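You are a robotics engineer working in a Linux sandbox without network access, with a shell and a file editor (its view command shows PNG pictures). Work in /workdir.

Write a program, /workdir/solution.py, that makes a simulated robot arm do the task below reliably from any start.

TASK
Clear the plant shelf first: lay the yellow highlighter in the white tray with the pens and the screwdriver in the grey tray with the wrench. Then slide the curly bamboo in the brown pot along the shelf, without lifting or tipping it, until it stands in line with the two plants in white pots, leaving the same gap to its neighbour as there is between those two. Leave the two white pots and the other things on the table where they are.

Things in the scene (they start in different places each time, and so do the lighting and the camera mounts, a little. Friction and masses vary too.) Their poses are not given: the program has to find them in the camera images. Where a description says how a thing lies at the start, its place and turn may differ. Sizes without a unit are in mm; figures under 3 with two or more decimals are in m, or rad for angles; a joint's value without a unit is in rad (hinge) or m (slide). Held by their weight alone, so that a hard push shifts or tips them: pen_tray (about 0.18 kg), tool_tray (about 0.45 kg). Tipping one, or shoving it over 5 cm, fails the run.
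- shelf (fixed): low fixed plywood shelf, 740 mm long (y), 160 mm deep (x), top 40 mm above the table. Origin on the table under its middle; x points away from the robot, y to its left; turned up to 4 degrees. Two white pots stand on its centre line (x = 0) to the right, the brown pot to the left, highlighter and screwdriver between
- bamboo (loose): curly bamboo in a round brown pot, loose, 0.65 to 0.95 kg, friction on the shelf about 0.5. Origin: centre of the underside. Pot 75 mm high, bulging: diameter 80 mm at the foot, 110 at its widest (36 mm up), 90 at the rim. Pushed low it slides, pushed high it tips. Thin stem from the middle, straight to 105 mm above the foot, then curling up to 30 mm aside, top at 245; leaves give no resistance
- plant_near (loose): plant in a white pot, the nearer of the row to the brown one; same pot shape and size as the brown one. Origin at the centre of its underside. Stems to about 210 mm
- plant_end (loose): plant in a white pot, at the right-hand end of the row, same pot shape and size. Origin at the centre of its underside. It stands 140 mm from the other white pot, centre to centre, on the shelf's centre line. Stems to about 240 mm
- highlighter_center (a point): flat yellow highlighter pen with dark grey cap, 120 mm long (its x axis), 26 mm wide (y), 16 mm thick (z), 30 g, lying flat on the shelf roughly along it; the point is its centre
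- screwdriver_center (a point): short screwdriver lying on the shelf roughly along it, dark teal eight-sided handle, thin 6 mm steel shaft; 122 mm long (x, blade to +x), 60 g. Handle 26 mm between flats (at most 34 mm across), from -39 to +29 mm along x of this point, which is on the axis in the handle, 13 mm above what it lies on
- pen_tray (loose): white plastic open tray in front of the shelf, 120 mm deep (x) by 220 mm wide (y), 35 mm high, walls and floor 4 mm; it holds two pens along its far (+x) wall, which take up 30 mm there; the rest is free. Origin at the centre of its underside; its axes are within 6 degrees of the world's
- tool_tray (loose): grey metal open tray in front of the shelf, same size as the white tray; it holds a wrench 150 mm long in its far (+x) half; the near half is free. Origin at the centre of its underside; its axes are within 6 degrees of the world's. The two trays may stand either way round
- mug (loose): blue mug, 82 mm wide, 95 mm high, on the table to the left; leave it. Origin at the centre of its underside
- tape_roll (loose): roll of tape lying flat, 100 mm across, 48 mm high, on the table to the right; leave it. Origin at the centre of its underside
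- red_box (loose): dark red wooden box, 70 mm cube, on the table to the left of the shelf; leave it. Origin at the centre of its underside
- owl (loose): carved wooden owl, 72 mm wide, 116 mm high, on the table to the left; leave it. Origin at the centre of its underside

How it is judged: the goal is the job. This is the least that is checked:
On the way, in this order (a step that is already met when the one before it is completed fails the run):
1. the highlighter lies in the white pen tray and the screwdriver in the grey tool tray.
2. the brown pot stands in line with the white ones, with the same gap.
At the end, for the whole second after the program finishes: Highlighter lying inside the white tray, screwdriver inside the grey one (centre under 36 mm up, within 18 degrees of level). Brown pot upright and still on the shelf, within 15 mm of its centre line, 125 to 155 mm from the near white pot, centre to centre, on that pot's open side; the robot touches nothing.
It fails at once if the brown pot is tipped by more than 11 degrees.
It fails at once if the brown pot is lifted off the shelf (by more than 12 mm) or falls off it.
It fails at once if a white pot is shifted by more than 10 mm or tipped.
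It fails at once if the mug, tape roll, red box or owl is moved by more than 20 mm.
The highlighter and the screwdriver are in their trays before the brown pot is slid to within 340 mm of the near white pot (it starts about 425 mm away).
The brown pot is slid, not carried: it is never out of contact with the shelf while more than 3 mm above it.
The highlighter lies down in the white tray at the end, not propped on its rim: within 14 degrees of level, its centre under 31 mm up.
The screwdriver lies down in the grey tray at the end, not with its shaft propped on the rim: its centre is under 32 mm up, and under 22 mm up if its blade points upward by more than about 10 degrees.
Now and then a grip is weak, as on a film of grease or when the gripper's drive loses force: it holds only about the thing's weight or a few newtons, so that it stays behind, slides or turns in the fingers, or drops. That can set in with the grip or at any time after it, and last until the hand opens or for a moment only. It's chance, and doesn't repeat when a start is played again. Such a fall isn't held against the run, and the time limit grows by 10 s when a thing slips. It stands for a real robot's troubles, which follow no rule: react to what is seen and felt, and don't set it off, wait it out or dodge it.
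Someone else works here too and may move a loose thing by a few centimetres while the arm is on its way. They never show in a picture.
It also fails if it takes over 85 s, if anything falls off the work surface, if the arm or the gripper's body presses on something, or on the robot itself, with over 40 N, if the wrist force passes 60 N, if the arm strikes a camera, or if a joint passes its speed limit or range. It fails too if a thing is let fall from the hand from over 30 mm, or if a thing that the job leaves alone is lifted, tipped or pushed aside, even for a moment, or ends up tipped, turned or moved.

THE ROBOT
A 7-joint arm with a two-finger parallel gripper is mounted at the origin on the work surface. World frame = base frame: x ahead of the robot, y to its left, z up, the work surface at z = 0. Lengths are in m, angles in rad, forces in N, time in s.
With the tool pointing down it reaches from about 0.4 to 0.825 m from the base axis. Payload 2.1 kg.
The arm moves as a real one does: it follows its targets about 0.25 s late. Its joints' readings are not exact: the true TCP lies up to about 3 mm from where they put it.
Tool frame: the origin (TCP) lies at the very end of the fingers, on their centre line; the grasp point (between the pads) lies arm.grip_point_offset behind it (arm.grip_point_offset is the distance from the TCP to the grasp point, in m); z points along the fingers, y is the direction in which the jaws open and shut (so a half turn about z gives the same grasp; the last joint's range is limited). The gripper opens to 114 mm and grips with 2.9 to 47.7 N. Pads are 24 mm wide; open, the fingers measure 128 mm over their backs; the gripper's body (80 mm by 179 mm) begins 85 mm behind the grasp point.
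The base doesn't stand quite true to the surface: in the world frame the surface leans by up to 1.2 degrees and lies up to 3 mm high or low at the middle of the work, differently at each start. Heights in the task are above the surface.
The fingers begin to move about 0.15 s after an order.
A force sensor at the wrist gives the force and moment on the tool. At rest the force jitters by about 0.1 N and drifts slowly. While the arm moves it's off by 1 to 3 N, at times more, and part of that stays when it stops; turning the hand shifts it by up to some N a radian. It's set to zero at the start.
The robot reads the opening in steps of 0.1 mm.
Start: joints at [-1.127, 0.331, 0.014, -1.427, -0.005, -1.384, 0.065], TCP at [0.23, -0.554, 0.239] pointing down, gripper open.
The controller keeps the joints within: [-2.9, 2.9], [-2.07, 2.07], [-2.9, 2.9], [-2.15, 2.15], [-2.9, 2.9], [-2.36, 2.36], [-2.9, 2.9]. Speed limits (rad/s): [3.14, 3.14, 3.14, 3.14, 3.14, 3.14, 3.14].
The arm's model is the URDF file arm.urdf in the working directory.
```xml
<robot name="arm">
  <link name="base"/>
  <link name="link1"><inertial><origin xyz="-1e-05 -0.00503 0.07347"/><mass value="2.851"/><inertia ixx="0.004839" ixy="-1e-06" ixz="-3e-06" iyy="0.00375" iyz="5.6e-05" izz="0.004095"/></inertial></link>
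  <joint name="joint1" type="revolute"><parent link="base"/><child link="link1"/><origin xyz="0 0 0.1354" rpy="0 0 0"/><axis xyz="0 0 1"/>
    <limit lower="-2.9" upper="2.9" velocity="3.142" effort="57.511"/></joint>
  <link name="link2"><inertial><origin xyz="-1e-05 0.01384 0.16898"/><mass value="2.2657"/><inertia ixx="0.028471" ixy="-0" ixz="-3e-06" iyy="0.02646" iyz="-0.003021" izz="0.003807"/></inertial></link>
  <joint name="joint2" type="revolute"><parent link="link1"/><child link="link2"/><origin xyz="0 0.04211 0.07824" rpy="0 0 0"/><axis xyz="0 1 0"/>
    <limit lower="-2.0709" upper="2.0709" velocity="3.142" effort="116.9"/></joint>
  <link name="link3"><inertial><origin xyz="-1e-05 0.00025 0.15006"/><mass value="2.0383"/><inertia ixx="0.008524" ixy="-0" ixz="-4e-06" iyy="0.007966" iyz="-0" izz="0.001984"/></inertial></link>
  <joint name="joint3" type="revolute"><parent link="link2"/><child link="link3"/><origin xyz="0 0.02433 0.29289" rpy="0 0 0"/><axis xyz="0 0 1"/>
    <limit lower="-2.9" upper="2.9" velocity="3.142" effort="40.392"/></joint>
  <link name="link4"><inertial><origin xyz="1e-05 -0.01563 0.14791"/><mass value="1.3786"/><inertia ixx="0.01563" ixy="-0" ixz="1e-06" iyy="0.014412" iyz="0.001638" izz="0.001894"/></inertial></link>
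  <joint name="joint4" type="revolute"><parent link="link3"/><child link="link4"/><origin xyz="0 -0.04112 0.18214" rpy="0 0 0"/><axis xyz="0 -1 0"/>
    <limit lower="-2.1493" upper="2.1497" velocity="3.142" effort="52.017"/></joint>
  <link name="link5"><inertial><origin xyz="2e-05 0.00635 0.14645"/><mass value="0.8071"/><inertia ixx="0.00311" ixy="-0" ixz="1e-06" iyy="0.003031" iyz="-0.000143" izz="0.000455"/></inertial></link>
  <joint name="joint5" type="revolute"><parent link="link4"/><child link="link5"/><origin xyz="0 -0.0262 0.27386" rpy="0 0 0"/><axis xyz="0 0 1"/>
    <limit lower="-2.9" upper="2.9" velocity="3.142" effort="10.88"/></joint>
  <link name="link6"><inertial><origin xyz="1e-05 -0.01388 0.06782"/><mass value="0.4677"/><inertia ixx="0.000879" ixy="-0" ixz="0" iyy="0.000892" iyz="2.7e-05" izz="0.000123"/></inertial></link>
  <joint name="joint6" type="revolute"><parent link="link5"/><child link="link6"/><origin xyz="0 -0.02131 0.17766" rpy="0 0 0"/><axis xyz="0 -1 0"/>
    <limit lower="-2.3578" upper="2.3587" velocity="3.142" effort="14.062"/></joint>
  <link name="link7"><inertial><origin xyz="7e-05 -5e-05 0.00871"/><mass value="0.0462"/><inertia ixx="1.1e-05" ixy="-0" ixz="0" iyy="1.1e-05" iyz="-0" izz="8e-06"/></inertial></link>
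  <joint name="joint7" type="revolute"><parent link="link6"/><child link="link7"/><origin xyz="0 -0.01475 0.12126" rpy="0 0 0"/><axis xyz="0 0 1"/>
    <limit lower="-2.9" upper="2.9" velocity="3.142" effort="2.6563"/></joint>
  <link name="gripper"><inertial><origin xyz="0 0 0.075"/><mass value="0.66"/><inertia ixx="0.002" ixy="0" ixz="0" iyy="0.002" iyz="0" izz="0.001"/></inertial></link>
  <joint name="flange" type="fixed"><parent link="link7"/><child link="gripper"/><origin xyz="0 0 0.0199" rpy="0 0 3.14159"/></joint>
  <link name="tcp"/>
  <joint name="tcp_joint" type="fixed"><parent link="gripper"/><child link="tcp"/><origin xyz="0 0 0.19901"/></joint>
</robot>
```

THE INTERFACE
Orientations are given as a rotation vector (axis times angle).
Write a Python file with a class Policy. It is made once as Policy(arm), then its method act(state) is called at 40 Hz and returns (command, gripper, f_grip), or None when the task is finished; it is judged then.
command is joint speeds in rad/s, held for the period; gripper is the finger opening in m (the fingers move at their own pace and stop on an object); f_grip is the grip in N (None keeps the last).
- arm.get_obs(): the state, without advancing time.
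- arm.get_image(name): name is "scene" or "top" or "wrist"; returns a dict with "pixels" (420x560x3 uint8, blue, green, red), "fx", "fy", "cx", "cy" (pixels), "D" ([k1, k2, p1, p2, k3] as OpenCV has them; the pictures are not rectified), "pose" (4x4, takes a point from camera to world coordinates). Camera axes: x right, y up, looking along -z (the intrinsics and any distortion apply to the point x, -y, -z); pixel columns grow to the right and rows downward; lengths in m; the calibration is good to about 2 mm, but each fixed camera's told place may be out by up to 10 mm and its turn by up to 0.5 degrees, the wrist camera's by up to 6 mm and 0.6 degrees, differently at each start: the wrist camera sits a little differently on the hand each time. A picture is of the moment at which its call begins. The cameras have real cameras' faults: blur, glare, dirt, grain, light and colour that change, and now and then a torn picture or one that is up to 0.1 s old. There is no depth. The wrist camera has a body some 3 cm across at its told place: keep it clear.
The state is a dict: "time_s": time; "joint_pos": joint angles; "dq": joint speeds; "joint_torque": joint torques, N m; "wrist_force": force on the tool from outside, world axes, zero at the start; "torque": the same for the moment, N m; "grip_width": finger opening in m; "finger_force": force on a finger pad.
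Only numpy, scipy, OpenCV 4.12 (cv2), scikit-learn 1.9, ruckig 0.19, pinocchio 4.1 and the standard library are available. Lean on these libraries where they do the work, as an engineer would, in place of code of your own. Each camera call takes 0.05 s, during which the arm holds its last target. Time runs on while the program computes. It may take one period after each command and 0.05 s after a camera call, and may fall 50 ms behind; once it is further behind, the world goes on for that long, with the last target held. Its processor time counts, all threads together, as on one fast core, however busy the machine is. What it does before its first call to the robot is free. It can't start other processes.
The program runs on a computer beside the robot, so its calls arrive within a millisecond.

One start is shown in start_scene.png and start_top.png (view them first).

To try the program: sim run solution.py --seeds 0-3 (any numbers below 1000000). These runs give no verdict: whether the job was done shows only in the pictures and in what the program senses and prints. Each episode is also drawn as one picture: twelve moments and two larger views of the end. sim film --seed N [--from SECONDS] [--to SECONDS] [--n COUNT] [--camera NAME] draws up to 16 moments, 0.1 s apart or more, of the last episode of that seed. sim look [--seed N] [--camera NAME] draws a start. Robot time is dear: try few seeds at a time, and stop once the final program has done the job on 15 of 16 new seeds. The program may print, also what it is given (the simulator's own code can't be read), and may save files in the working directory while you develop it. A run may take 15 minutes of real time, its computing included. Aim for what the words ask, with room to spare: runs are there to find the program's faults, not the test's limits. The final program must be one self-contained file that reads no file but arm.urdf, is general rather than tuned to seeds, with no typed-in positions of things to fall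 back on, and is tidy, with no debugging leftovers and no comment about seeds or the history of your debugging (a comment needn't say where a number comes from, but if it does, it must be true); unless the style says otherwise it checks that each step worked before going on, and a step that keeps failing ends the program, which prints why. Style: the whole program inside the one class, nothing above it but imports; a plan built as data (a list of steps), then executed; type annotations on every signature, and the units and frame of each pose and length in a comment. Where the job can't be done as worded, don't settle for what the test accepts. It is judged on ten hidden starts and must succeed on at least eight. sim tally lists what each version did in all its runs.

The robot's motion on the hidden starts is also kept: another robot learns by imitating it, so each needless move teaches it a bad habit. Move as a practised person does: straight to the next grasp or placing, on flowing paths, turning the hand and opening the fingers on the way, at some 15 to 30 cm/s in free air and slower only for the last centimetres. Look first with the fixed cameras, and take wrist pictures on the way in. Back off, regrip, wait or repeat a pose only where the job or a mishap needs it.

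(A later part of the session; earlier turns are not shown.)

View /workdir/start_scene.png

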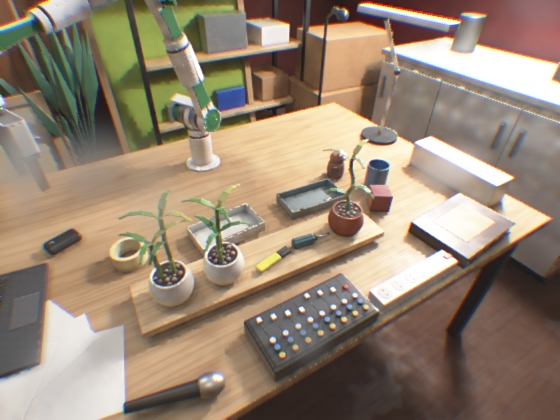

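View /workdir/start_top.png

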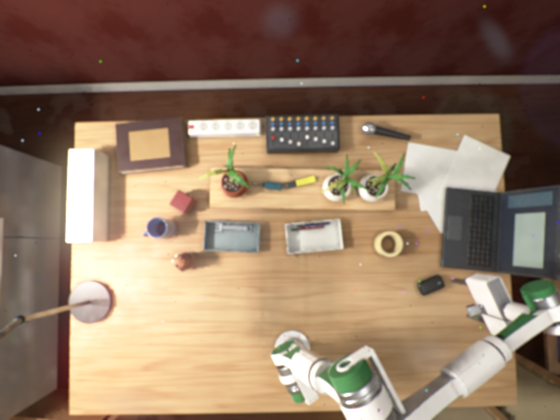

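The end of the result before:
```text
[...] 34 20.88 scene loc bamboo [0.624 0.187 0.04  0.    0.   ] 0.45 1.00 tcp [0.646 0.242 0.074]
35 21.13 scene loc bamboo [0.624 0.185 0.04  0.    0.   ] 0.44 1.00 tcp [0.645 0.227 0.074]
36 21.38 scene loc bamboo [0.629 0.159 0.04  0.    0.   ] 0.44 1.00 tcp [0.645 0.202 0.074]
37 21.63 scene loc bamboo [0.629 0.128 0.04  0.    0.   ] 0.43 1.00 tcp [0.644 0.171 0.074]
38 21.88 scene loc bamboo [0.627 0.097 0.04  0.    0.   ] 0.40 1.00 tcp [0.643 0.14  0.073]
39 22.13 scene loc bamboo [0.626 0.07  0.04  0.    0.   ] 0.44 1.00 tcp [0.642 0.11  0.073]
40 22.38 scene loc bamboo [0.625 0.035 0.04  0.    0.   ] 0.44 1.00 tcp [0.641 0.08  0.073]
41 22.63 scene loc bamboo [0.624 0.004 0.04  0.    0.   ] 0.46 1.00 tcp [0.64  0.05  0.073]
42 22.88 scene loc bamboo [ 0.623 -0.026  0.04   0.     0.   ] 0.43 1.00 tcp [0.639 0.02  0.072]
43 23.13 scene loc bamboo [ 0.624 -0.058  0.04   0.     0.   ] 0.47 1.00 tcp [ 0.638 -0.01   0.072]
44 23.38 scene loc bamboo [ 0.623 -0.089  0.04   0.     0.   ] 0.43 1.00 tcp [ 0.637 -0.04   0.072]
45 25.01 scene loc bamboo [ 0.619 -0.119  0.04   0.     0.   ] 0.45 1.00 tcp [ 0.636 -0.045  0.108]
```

View /workdir/pics/film_14_0.png

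View /workdir/pics/g.png

```bash
cd /workdir; python an.py -1 w 2 18.1; python - <<'E'
import pickle,glob,numpy as np
np.set_printoptions(precision=4,suppress=True,linewidth=170)
R=pickle.load(open(sorted(glob.glob('data/r_*'))[-1],'rb'))
for l in R['L']:
    t=l['st']['time_s']
    if 8.1<t<8.6 or 17<t<17.5 or 4.5<t<4.8: print(round(t,3),l['plan'][2].round(4),l['act'][2].round(4),l['st']['wrist_force'].round(1),l['st']['joint_pos'][3].round(3),l['where'])
E
```

View /workdir/pics/w.png

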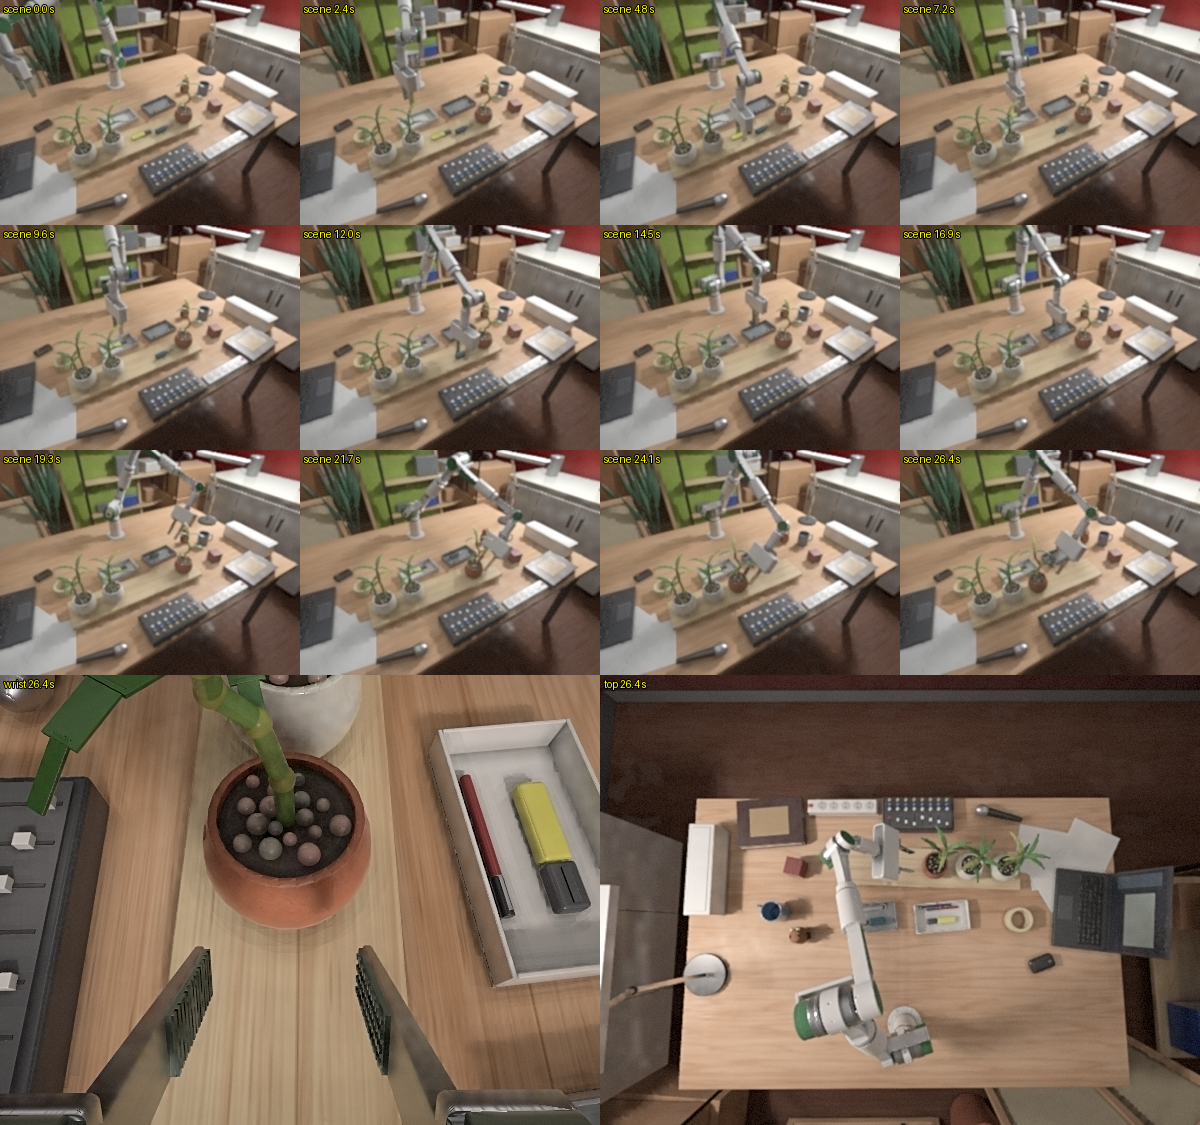

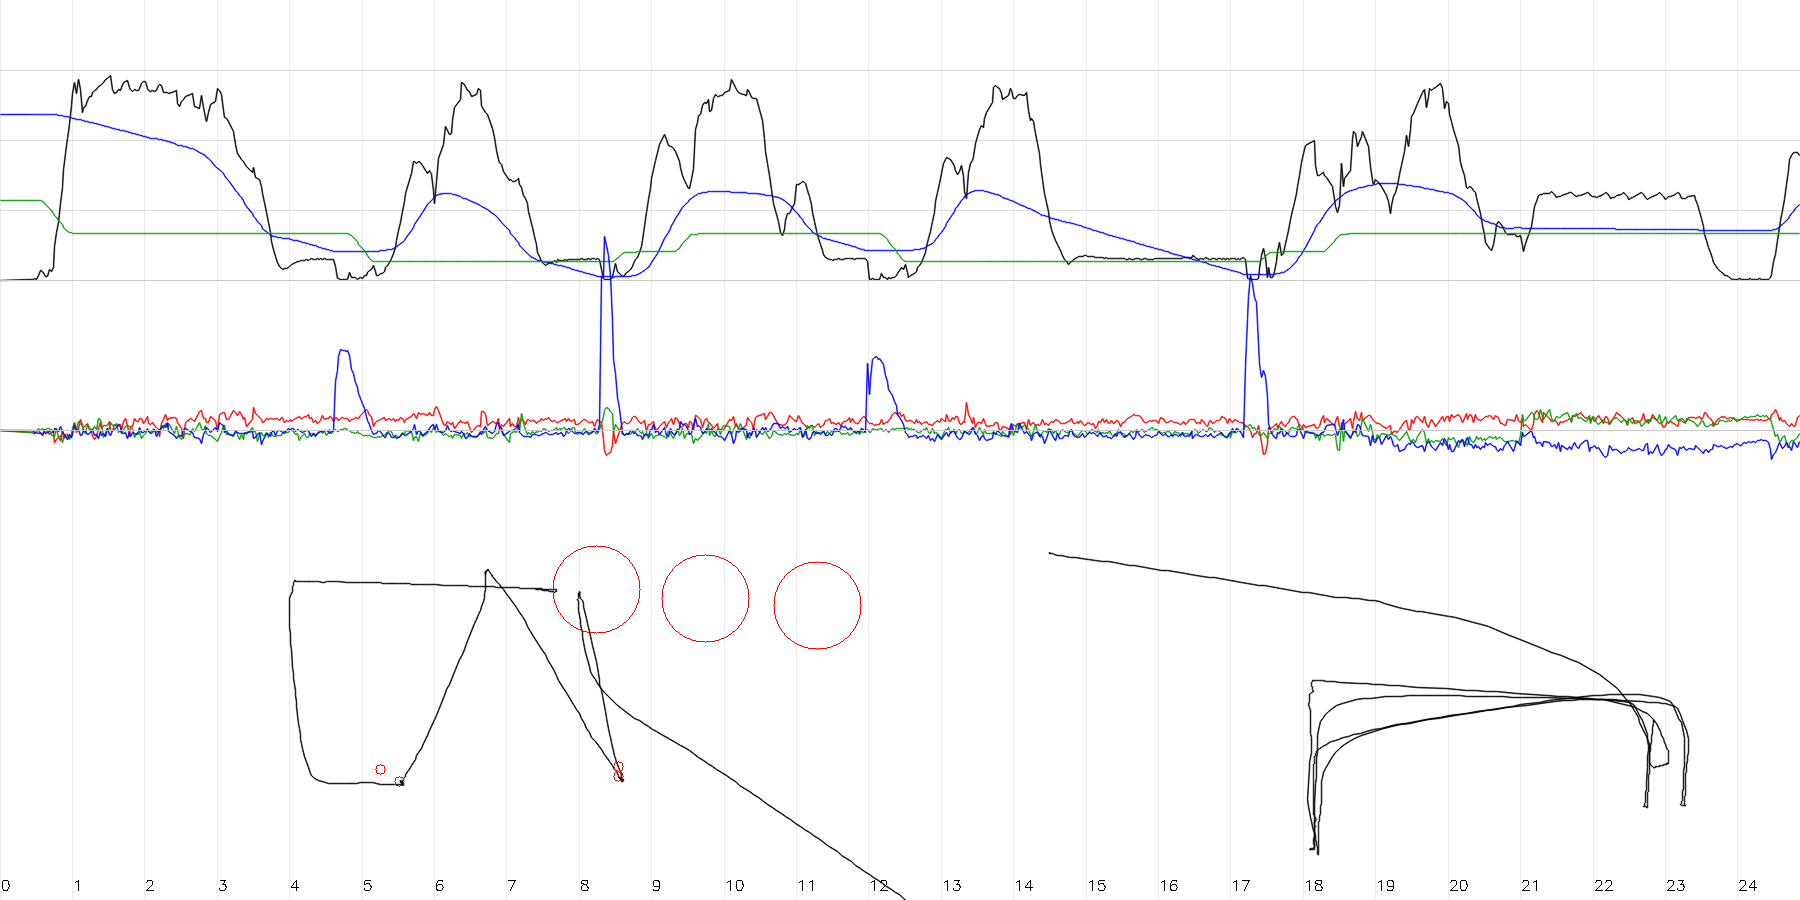

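```text
4.508 0.0333 0.0441 [ 1.5 -0.7 -0.1] -1.558 pick/touch
4.533 0.0326 0.0434 [ 1.5 -0.3 -0.2] -1.559 pick/touch
4.558 0.0318 0.0426 [ 1.6  0.  -0.4] -1.56 pick/touch
4.583 0.0311 0.0419 [ 1.5 -0.5 -0.2] -1.56 pick/touch
4.608 0.0303 0.0412 [ 1.1 -0.2 -0.1] -1.561 pick/touch
4.633 0.0296 0.0407 [1.6 0.1 6.1] -1.561 pick/touch
4.658 0.0421 0.0406 [ 1.5 -0.2  7.4] -1.561 pick/wait
4.683 0.0421 0.0406 [ 1.2 -0.2  9.1] -1.56 pick/wait
4.708 0.0421 0.0406 [ 1.4  0.1 10.1] -1.56 pick/wait
4.733 0.0421 0.0406 [ 1.5  0.  10. ] -1.56 pick/wait
4.758 0.0421 0.0406 [1.5 0.1 9.9] -1.56 pick/wait
4.783 0.0421 0.0406 [1.5 0.1 9.8] -1.56 pick/wait
8.108 -0.0001 0.0098 [ 1.2 -0.1 -0.2] -2.109 lay/touch
8.133 -0.0008 0.009 [ 1.  -0.4 -0.5] -2.109 lay/touch
8.158 -0.0016 0.0083 [ 0.9 -0.4 -0.5] -2.109 lay/touch
8.183 -0.0023 0.0075 [ 1.  -0.2 -0.3] -2.109 lay/touch
8.208 -0.0031 0.0068 [ 0.5 -0.1  0.1] -2.109 lay/touch
8.233 -0.0038 0.006 [ 0.8 -0.4  0.1] -2.109 lay/touch
8.258 -0.0046 0.0053 [ 1.3 -0.5 -0.3] -2.11 lay/touch
8.283 -0.0053 0.0046 [1.  0.1 0.7] -2.11 lay/touch
8.308 0.0059 0.0044 [ 1.   0.9 19.2] -2.109 lay/wait
8.333 0.0059 0.0044 [-1.2  1.6 19.1] -2.108 lay/wait
8.358 0.0059 0.0044 [-2.6  2.5 24.2] -2.108 lay/wait
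8.383 0.0059 0.0044 [-3.2  2.8 23. ] -2.107 lay/wait
8.408 0.0059 0.0044 [-2.9  2.7 21.8] -2.107 lay/wait
8.433 0.0059 0.0044 [-2.8  2.3 19.3] -2.108 lay/wait
8.458 0.0059 0.0044 [-2.   2.  13.7] -2.108 lay/wait
8.483 0.0059 0.0043 [-0.1 -0.3  8.8] -2.108 lay/wait
8.508 0.0059 0.0043 [-1.7  0.7  7. ] -2.109 lay/wait
8.533 0.0059 0.0044 [-0.9  0.3  4.1] -2.109 lay/withdraw/move
8.558 0.006 0.0044 [-0.2 -0.1  2.7] -2.109 lay/withdraw/move
8.583 0.0063 0.0045 [ 0.6 -0.1  0.7] -2.109 lay/withdraw/move
17.008 0.004 0.0139 [ 1.2 -0.9 -0.4] -2.11 lay/touch
17.033 0.0032 0.0131 [ 0.9 -0.2  0.2] -2.11 lay/touch
17.058 0.0025 0.0123 [ 1.4 -0.3 -0.3] -2.11 lay/touch
17.083 0.0017 0.0116 [ 1.1 -0.3  0.2] -2.11 lay/touch
17.108 0.001 0.0108 [ 1.1 -0.1  0.1] -2.11 lay/touch
17.133 0.0002 0.0101 [ 1.  -0.2 -0. ] -2.11 lay/touch
17.158 -0.0005 0.0093 [ 0.9 -0.  -0.5] -2.11 lay/touch
17.183 -0.0013 0.0086 [ 0.8 -0.1 -0.9] -2.11 lay/touch
17.208 -0.002 0.0078 [0.4 0.6 8. ] -2.11 lay/touch
17.233 0.0093 0.0078 [ 0.4  0.4 13.8] -2.109 lay/wait
17.258 0.0093 0.0077 [ 0.3  0.6 16.7] -2.108 lay/wait
17.283 0.0093 0.0077 [-0.1  0.7 19.4] -2.107 lay/wait
17.308 0.0093 0.0078 [-0.9  0.2 18.3] -2.107 lay/wait
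17.333 0.0093 0.0078 [-0.4  0.3 16.6] -2.107 lay/wait
17.358 0.0093 0.0078 [-0.5 -0.  16. ] -2.107 lay/wait
17.383 0.0093 0.0078 [ 0.6 -0.4 10.8] -2.107 lay/wait
17.408 0.0093 0.0078 [-0.1 -0.6  8.3] -2.108 lay/wait
17.433 0.0093 0.0079 [-1.6 -0.7  6.5] -2.108 lay/wait
17.458 0.0093 0.008 [-3.  -0.3  7.4] -2.108 lay/withdraw/move
17.483 0.0094 0.0081 [-3.  -0.7  6.7] -2.109 lay/withdraw/move
```

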